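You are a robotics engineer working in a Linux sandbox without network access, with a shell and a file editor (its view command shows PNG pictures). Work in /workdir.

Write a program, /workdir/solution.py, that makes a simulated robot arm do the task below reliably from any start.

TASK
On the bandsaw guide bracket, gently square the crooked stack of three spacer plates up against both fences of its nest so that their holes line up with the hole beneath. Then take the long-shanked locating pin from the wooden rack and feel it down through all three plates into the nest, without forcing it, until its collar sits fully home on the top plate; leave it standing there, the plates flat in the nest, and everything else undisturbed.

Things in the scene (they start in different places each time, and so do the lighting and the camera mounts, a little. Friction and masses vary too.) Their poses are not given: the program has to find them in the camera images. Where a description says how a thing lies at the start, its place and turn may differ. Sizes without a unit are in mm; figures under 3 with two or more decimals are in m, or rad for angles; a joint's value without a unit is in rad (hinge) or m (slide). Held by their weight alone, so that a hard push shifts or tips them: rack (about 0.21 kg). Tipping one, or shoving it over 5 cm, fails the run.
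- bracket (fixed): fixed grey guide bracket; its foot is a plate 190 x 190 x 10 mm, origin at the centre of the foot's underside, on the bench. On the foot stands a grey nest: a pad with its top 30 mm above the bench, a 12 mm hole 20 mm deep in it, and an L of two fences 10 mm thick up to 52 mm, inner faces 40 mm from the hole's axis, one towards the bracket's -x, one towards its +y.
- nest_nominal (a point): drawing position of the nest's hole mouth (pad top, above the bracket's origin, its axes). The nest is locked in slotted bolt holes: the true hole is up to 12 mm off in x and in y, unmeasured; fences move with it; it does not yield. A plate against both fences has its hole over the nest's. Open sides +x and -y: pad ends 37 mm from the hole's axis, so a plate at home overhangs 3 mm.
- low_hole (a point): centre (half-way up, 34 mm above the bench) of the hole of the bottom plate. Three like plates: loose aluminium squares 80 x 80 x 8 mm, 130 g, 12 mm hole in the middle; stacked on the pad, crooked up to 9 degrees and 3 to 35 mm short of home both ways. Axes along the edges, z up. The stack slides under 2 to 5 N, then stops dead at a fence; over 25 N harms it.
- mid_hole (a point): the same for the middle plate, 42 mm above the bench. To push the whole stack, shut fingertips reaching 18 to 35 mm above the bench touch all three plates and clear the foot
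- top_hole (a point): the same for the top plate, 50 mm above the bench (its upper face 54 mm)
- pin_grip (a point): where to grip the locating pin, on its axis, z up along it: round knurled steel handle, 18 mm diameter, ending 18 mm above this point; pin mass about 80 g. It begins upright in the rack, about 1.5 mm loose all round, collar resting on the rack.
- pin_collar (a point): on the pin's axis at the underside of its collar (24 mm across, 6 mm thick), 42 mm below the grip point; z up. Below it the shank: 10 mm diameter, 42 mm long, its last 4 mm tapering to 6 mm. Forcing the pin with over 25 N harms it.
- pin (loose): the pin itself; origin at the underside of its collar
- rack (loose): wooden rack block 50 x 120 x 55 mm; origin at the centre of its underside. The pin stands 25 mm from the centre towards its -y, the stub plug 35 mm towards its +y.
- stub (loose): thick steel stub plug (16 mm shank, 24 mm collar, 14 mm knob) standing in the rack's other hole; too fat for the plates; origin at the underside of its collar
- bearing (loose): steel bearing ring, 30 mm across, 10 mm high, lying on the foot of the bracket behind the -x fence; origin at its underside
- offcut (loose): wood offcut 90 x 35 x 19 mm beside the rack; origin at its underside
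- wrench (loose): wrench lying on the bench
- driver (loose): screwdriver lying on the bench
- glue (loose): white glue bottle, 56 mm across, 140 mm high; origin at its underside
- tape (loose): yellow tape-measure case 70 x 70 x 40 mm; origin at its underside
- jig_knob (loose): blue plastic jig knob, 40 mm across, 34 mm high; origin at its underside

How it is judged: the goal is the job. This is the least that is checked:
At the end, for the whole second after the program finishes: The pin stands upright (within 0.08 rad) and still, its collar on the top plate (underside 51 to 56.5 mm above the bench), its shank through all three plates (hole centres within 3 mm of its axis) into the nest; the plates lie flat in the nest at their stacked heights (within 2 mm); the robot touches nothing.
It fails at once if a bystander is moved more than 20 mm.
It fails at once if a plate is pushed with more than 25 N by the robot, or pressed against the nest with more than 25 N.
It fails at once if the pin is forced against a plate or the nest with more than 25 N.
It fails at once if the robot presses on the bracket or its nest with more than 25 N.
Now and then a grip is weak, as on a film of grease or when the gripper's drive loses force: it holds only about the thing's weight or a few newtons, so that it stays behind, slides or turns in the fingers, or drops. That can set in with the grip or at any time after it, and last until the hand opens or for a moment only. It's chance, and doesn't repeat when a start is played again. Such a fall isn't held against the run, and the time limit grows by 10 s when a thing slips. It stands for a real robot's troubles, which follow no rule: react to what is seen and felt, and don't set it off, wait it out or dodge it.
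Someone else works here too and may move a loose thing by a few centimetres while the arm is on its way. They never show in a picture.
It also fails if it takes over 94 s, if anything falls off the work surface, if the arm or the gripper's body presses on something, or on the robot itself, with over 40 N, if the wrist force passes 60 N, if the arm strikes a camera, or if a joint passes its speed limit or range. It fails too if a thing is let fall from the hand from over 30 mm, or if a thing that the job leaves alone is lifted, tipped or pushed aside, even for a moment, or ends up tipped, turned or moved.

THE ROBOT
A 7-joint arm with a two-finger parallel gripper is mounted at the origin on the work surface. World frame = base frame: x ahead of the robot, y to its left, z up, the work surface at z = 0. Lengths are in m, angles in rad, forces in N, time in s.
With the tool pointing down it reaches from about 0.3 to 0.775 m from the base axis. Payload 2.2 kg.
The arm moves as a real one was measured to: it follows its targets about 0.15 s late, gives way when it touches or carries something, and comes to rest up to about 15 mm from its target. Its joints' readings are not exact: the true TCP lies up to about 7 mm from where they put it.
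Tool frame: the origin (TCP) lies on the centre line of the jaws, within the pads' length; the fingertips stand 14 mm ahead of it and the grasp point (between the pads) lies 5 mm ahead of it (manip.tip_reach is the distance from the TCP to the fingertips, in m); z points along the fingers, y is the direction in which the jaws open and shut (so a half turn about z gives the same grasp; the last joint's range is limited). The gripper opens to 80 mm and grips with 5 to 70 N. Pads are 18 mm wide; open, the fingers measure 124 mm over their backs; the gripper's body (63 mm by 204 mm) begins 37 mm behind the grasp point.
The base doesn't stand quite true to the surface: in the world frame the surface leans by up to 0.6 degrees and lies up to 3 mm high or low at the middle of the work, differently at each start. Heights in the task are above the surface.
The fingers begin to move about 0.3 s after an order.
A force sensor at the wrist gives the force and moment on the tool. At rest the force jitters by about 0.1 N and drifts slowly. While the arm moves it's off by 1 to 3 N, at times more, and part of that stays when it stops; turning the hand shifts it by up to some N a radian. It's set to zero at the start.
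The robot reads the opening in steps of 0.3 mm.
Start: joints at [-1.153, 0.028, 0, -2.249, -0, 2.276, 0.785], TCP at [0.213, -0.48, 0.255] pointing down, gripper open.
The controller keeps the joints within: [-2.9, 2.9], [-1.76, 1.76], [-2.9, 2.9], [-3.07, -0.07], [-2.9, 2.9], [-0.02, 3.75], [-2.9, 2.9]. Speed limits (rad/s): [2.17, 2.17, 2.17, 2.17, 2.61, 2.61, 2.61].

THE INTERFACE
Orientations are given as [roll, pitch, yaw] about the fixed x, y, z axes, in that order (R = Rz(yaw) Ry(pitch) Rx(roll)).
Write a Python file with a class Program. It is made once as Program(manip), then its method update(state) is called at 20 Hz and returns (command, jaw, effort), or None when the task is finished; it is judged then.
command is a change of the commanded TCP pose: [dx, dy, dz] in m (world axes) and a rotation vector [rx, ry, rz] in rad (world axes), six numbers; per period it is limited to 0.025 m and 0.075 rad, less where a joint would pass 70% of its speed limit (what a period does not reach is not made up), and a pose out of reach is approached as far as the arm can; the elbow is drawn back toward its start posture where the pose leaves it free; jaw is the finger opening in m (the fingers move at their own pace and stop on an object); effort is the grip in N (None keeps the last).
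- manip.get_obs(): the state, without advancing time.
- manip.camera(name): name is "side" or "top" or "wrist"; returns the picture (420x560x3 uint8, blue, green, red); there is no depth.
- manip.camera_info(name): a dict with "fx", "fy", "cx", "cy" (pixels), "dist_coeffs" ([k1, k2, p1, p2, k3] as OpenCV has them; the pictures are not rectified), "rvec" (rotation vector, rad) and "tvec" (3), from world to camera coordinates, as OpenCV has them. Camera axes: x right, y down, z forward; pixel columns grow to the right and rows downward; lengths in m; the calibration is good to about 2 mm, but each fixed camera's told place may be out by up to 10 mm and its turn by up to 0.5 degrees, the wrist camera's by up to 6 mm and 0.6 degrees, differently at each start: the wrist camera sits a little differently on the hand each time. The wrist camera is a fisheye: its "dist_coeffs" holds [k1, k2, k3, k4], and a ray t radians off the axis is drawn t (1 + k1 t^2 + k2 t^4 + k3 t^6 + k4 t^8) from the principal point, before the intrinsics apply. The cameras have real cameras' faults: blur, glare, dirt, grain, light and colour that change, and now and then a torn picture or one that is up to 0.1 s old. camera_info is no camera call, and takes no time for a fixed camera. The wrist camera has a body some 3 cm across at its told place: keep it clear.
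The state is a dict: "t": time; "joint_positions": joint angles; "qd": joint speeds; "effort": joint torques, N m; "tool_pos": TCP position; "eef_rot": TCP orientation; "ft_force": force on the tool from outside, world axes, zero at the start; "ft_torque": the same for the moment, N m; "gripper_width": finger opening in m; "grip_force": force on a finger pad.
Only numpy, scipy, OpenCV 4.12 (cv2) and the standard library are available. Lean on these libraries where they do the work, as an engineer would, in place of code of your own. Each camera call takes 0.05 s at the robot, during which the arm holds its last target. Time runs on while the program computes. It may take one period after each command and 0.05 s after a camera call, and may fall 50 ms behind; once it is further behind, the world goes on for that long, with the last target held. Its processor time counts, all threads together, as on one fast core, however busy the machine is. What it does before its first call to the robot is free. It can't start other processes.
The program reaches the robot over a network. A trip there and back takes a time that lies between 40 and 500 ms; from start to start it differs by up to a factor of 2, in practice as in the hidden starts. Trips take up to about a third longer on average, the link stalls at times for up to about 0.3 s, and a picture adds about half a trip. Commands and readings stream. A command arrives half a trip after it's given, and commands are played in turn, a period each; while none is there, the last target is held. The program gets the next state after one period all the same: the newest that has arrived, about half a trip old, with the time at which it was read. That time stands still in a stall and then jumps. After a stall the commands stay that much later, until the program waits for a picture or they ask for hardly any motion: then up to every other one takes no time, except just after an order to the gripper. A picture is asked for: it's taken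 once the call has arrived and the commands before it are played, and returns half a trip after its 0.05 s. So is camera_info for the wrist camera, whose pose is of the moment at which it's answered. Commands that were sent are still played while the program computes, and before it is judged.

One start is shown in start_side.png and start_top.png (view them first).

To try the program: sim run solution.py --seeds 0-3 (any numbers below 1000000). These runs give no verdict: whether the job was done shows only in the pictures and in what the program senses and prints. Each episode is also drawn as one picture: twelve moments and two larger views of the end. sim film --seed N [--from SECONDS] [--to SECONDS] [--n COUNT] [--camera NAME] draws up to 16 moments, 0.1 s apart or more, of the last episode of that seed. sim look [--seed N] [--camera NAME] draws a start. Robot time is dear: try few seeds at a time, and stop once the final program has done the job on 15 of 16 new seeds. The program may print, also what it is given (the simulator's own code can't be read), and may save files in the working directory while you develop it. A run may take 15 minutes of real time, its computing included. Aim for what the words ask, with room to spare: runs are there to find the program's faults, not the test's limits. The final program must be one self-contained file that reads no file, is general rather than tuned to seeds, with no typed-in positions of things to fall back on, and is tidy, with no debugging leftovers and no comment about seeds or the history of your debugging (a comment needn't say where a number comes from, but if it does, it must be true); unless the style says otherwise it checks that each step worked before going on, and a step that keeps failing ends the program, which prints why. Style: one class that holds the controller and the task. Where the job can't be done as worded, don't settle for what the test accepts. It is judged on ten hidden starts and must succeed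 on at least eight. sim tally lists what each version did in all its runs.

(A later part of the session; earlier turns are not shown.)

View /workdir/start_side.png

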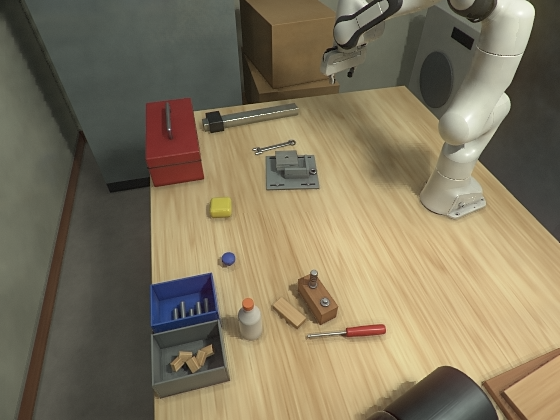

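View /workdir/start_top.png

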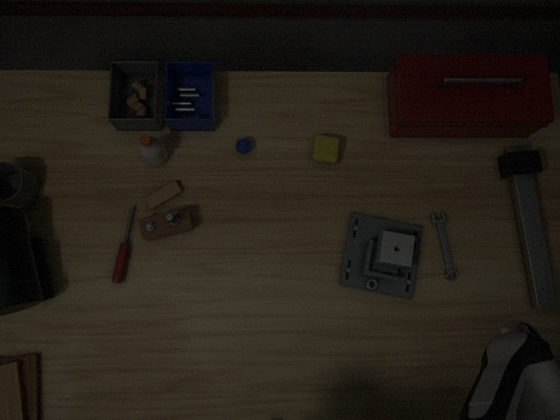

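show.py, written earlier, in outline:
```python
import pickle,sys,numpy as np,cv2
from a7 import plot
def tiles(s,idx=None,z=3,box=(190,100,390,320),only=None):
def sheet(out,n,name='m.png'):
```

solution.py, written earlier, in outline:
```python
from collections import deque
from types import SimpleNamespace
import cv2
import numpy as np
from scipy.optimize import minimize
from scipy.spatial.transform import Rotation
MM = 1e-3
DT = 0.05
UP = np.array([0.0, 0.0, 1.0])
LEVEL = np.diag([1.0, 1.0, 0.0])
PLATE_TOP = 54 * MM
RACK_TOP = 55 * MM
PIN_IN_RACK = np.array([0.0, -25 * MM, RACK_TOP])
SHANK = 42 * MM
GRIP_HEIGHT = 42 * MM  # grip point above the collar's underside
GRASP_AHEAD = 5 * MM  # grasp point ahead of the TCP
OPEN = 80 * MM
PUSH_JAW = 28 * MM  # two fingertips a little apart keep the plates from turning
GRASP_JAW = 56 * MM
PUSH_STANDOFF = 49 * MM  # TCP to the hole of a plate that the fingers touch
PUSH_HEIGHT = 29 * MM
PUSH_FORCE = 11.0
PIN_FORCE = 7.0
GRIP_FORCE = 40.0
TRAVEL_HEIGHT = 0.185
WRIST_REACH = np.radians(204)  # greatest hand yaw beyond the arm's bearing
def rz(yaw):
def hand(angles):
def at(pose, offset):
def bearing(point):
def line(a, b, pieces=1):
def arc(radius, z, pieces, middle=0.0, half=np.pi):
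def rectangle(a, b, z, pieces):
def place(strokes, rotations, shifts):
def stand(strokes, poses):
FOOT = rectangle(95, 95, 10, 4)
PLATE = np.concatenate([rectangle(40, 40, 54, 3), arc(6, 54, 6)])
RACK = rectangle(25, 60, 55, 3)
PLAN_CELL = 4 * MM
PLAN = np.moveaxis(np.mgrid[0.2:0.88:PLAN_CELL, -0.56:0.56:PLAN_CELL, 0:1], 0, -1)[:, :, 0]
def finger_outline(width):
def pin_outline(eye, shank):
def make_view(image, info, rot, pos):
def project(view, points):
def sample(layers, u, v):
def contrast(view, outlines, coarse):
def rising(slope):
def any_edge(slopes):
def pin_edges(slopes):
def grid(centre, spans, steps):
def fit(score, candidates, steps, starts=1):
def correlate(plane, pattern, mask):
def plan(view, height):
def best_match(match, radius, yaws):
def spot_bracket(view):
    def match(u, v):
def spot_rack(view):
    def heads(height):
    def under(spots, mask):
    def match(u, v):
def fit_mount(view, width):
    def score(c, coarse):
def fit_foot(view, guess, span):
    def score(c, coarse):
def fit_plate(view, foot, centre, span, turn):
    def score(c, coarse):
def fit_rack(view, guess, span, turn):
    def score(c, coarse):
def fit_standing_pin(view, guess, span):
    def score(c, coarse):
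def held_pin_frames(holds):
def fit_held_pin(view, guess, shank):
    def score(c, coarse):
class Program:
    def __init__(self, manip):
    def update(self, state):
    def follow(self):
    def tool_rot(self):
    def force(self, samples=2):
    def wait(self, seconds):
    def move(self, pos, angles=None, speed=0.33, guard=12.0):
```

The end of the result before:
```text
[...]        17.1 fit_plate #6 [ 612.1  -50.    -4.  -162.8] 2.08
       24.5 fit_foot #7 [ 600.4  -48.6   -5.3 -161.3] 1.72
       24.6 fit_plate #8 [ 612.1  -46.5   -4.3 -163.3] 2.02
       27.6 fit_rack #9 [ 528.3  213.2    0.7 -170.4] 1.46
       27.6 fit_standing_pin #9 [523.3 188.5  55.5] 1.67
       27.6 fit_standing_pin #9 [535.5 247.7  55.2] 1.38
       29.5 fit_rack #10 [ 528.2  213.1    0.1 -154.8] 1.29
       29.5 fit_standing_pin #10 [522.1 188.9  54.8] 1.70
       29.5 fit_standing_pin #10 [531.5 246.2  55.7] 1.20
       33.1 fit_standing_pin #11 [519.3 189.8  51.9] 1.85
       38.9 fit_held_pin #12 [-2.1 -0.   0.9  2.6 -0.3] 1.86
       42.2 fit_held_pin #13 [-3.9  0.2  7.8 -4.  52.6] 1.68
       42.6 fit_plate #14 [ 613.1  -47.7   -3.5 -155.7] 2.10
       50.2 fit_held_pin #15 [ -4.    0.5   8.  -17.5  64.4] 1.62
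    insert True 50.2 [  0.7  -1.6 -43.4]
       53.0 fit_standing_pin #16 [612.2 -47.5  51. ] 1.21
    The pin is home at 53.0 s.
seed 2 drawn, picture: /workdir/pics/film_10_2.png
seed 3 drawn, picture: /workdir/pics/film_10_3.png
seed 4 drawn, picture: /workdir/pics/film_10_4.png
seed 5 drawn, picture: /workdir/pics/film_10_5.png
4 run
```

```bash
cd /workdir; python3 -c "
from show import *
b=(225,150,365,320)
sheet(tiles(2,[8,11,13,14,15,16],z=3,box=b)+tiles(3,[8,11,16,17,18,19],z=3,box=b)+tiles(4,[8,11,13,14,15,16],z=3,box=b)+tiles(5,[8,11,12,13,15,16],z=3,box=b),6)
cv2.imwrite('m2.png',np.vstack([trace(3),trace(5)]))
log=pickle.load(open('d/s3.pkl','rb'))[0]
print([(round(l[0]['t'],2),round(l[0]['gripper_width']*1e3,1),round(l[0]['grip_force'],1)) for l in log if 29<l[0]['t']<31])
"
```

View /workdir/m.png

View /workdir/m2.png

```text
[(29.05, 56.1, 0.0), (29.1, 56.1, 0.0), (29.15, 56.1, 0.0), (29.2, 56.1, 0.0), (29.25, 56.1, 0.0), (29.3, 55.7, 0.0), (29.35, 53.3, 0.0), (29.4, 49.1, 0.0), (29.45, 44.3, 0.0), (29.5, 39.4, 0.0), (29.55, 34.6, 0.0), (29.6, 29.4, 0.0), (29.65, 24.6, 0.0), (29.7, 19.4, 0.2), (29.75, 17.0, 40.0), (29.8, 17.0, 40.0), (29.85, 17.0, 40.0), (29.9, 17.0, 40.0), (29.95, 17.6, 17.2), (30.0, 17.6, 14.8), (30.05, 17.6, 14.5), (30.1, 17.6, 14.4), (30.15, 17.6, 14.4), (30.2, 17.6, 14.4), (30.25, 17.6, 14.4), (30.3, 17.6, 7.2), (30.35, 20.4, 0.0), (30.4, 24.6, 0.0), (30.45, 29.1, 0.0), (30.5, 34.3, 0.0), (30.55, 39.1, 0.0), (30.6, 43.9, 0.0), (30.65, 49.1, 0.0), (30.7, 53.3, 0.0), (30.75, 55.0, 0.0), (30.8, 55.7, 0.0), (30.85, 56.1, 0.0), (30.9, 56.1, 0.0), (30.95, 56.1, 0.0)]
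```

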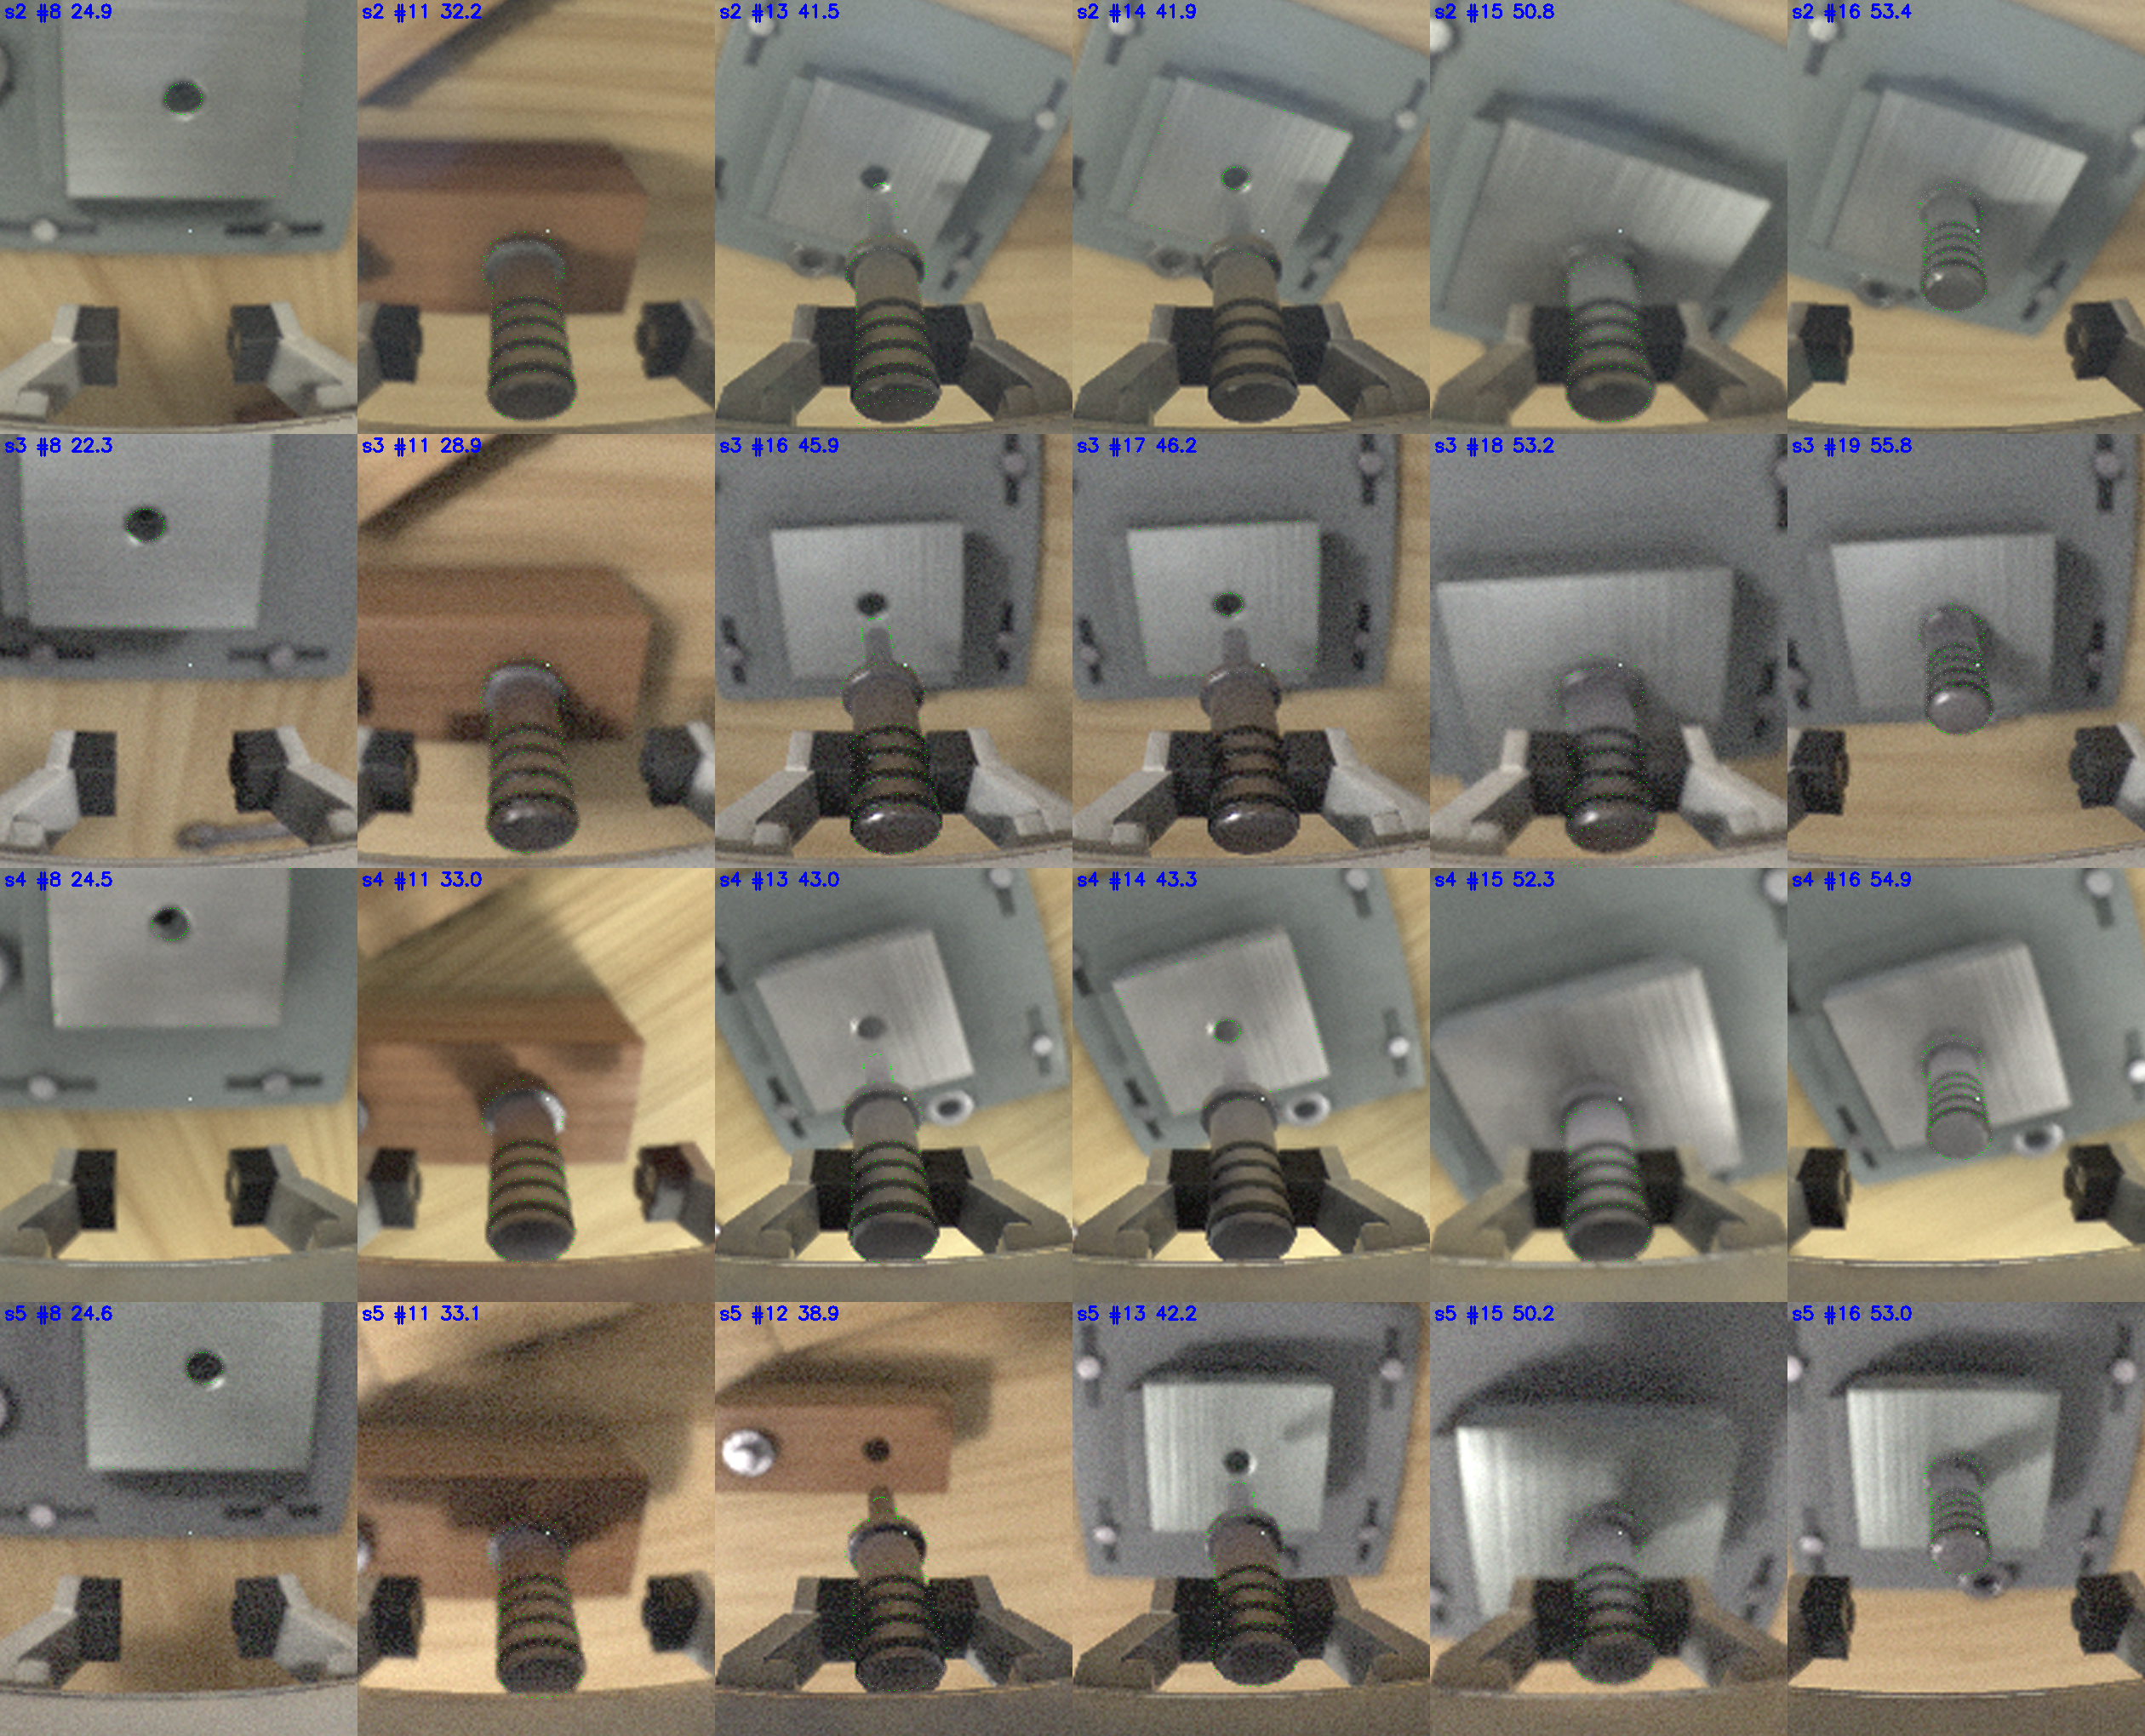

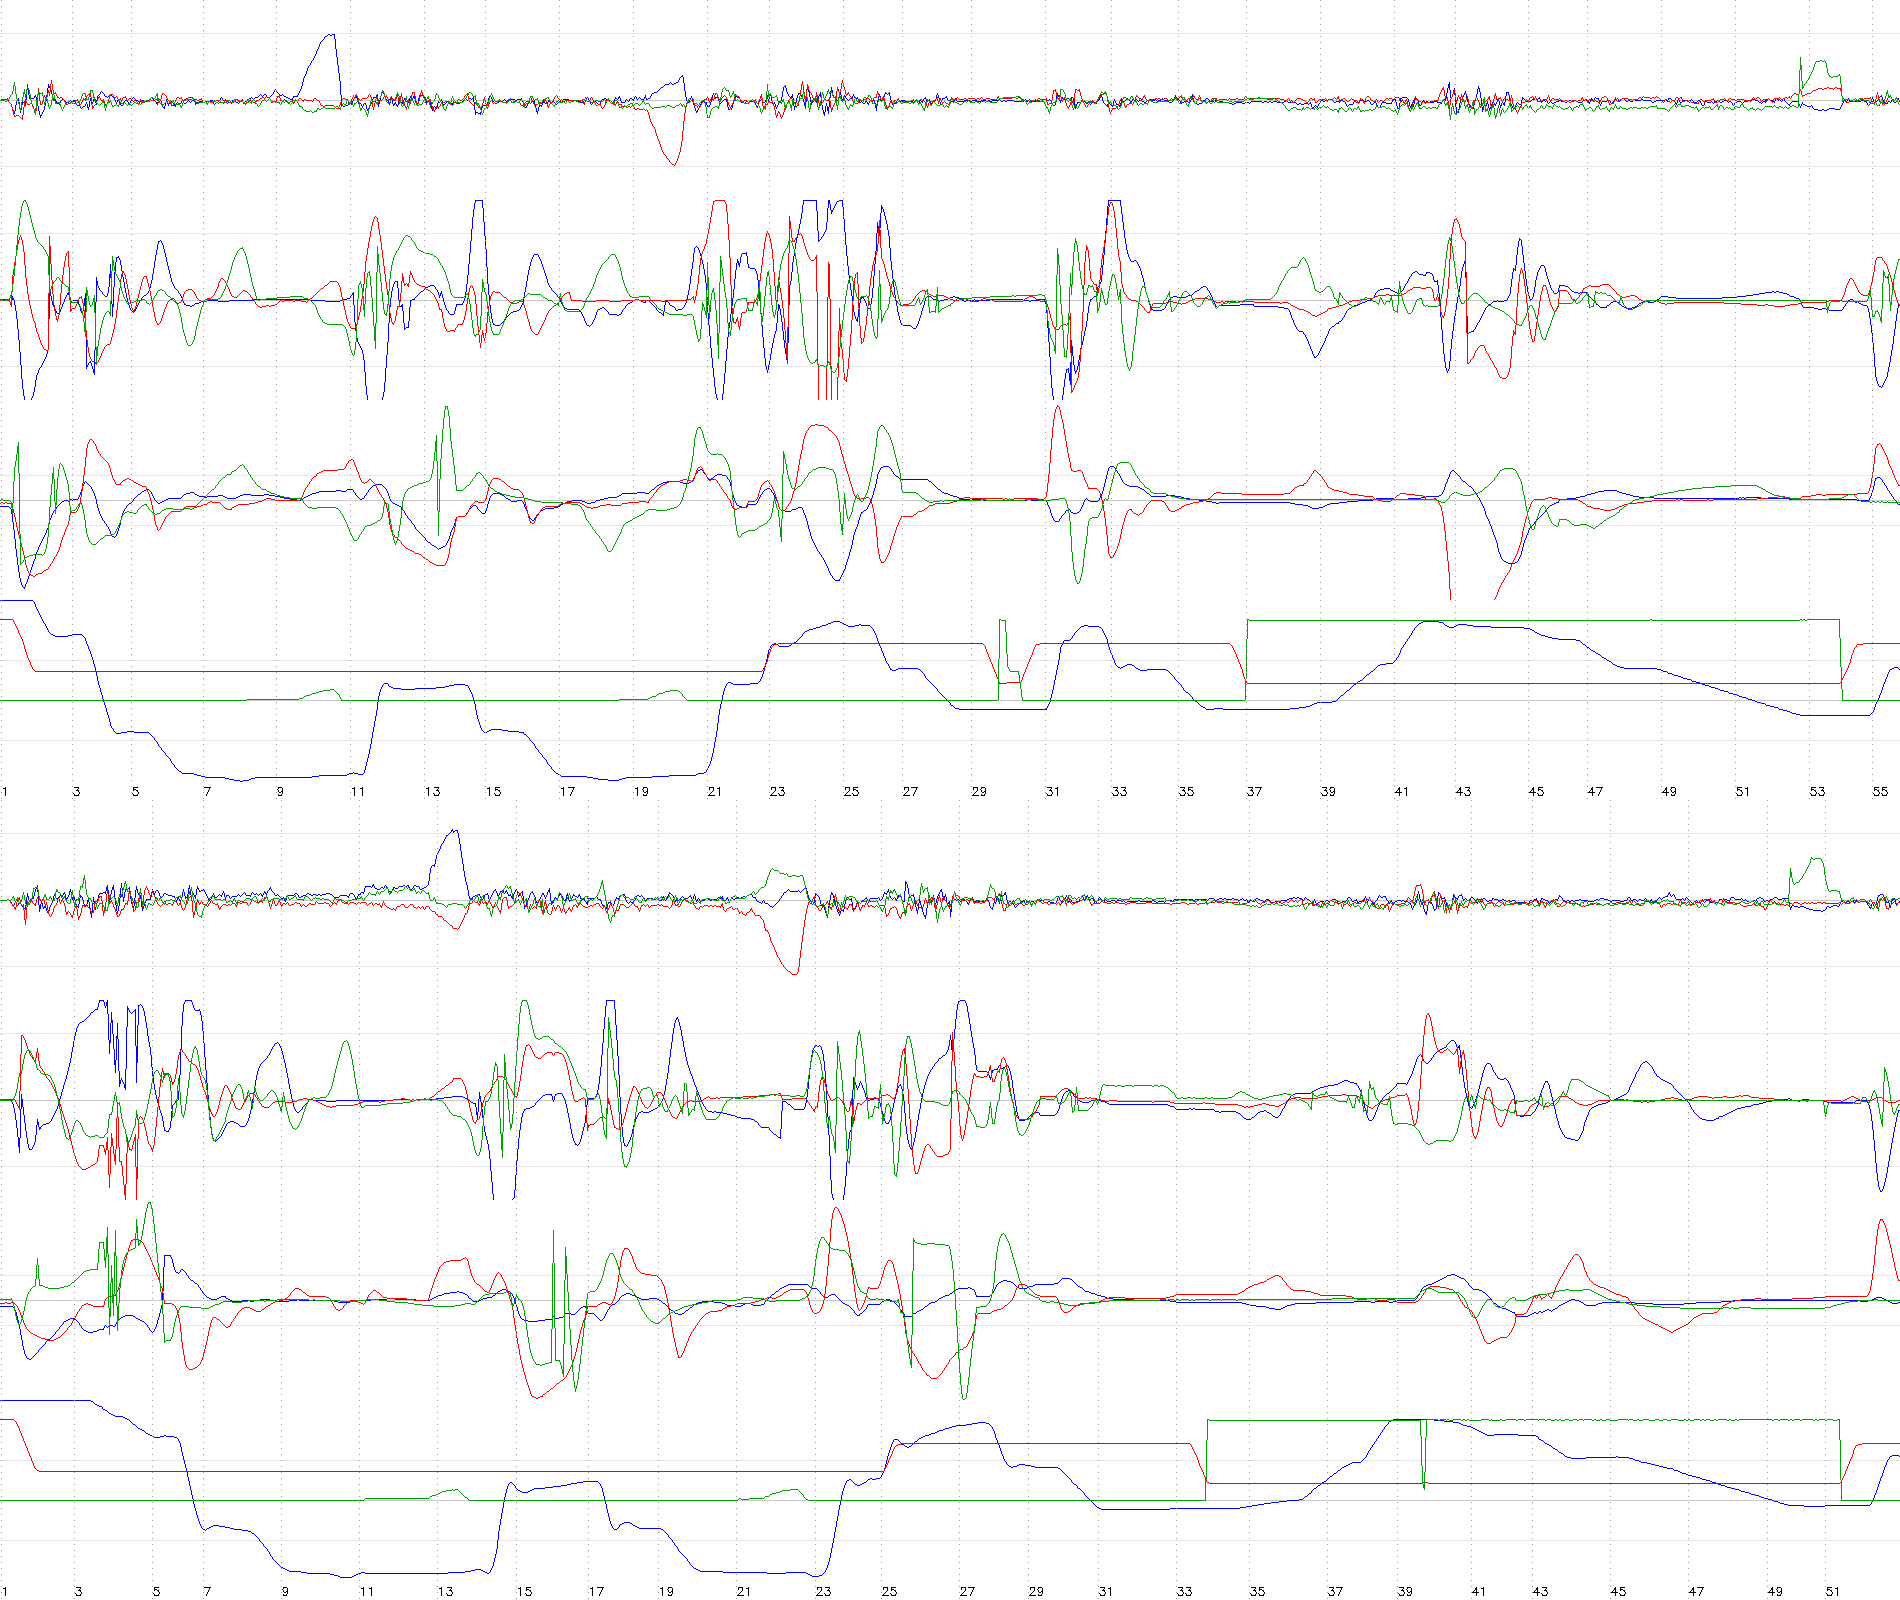

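```bash
cd /workdir; cat > ik.py <<'E'
import numpy as np
from scipy.spatial.transform import Rotation as R
from solution import hand
DH=[(0,.333,0),(0,0,-1),(0,.316,1),(.0825,0,1),(-.0825,.384,-1),(0,0,1),(.088,0,1)]
def rx(a): return np.array([[1,0,0],[0,np.cos(a),-np.sin(a)],[0,np.sin(a),np.cos(a)]])
def rz(a): return np.array([[np.cos(a),-np.sin(a),0],[np.sin(a),np.cos(a),0],[0,0,1]])
def fk(q):
    Rm=np.eye(3);p=np.zeros(3);ax=[];og=[]
    for (a,d,al),qi in zip(DH,q):
        p=p+Rm[:,0]*a; Rm=Rm@rx(al*np.pi/2)@rz(qi); p=p+Rm[:,2]*d; ax.append(Rm[:,2]); og.append(p)
    t=p+Rm[:,2]*.2054
    return t,Rm@rz(-np.pi/4),np.vstack([np.cross(ax,t-np.array(og)).T,np.array(ax).T])
q0=np.array([-1.153,.028,0,-2.249,0,2.276,.785]); lo=np.array([-2.9,-1.76,-2.9,-3.07,-2.9,-.02,-2.9]); hi=np.array([2.9,1.76,2.9,-.07,2.9,3.75,2.9])
def go(way):
    q=q0.copy(); p0=fk(q)[0]; a0=np.array([0,0,-1.153])
    for p1,a1 in way:
        for u in list(np.linspace(0,1,25))+[1]*5:
            t,Rm,J=fk(q); e=np.r_[p0+(p1-p0)*u-t,(hand(a0+(a1-a0)*u)*R.from_matrix(Rm).inv()).as_rotvec()]
            Ji=J.T@np.linalg.inv(J@J.T+1e-4*np.eye(6)); q=q+Ji@e+(np.eye(7)-np.linalg.pinv(J)@J)@(q0-q)*.15
        p0,a0=p1,a1
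    m=np.minimum(q-lo,hi-q); return m.min() if np.linalg.norm(e)<.01 else -9, m.argmin()+1, np.linalg.svd(J)[1][-1]
if __name__=='__main__':
  Y=np.arange(-120,211,30)
  for name,pitch,z in (('pick40',-.7,.017),('pick30',-.52,.017),('ins50',.87,.1)):
    print(name,Y)
    for r in (.4,.47,.55,.62,.69):
        print(r,' '.join('%5.2f/%d'%go([(np.array([r,0,.19]),np.array([0,0,np.radians(y)])),(np.array([r,0,z]),np.array([0,pitch,np.radians(y)]))])[:2] for y in Y))
E
python3 ik.py
```

```text
pick40 [-120  -90  -60  -30    0   30   60   90  120  150  180  210]
0.4 -0.76/7 -0.74/7 -0.70/7 -0.36/7 -0.51/6  0.46/4  0.52/4  0.51/4  0.70/4  0.86/4  0.93/4  0.70/7
0.47 -0.63/7 -0.59/7 -0.57/7 -0.30/7 -0.32/6 -0.05/6  0.58/4  0.71/2  0.78/2  0.81/2  0.85/2  0.63/7
0.55 -0.47/7 -0.40/7 -0.41/7 -0.21/7 -0.12/6  0.12/6  0.66/2  0.66/2  0.70/2  0.70/2  0.71/2  0.52/7
0.62 -0.35/7 -0.20/7 -0.20/7  0.28/6  0.04/6  0.28/6  0.60/2  0.61/2  0.61/2  0.55/2  0.52/2  0.38/7
0.69 -0.23/7 -0.02/7  0.19/7  0.44/6  0.20/6  0.44/6  0.54/2  0.54/2  0.44/2 -9.00/4 -9.00/2 -9.00/4
pick30 [-120  -90  -60  -30    0   30   60   90  120  150  180  210]
0.4 -0.71/7 -0.65/7 -0.57/7 -0.21/7 -0.20/6  0.00/6  0.35/4  0.48/4  0.62/4  0.73/4  0.79/4  0.71/7
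0.47 -0.56/7 -0.47/7 -0.42/7 -0.14/7 -0.02/6  0.15/6  0.57/4  0.70/4  0.85/4  0.90/2  0.93/2  0.64/7
0.55 -0.41/7 -0.24/7 -0.18/7  0.33/6  0.16/6  0.32/6  0.73/6  0.79/2  0.79/2  0.79/2  0.81/2  0.55/7
0.62 -0.30/7 -0.05/7  0.26/7  0.47/6  0.31/6  0.47/6  0.77/2  0.72/2  0.70/2  0.67/2  0.66/2  0.43/7
0.69 -0.21/7  0.10/7  0.47/7  0.62/6  0.47/6  0.63/6  0.68/2  0.63/2  0.56/2  0.44/2  0.27/2  0.25/7
ins50 [-120  -90  -60  -30    0   30   60   90  120  150  180  210]
0.4  0.39/4  0.55/4  0.75/4  0.92/4  1.00/4  0.95/4  0.79/4  0.58/4  0.39/4  0.30/4 -0.61/6 -2.33/7
0.47  0.58/4  0.75/4  0.99/4  1.11/2  1.07/2  1.12/2  1.03/4  0.79/4  0.59/4  0.50/4 -0.08/5 -0.29/6
0.55  0.81/4  1.01/4  1.03/2  0.91/2  0.85/2  0.92/2  1.05/2  1.05/4  0.83/4  0.71/5  0.06/5  0.25/5
0.62  1.03/4  1.01/2  0.84/2  0.63/2  0.40/2  0.64/2  0.87/2  1.06/2  1.06/4  0.80/5  0.19/5 -0.05/6
0.69  0.97/2  0.84/2  0.53/2 -9.00/4 -9.00/4 -9.00/4  0.55/2  0.88/2  1.05/2  0.94/5  0.34/5  0.15/6
```

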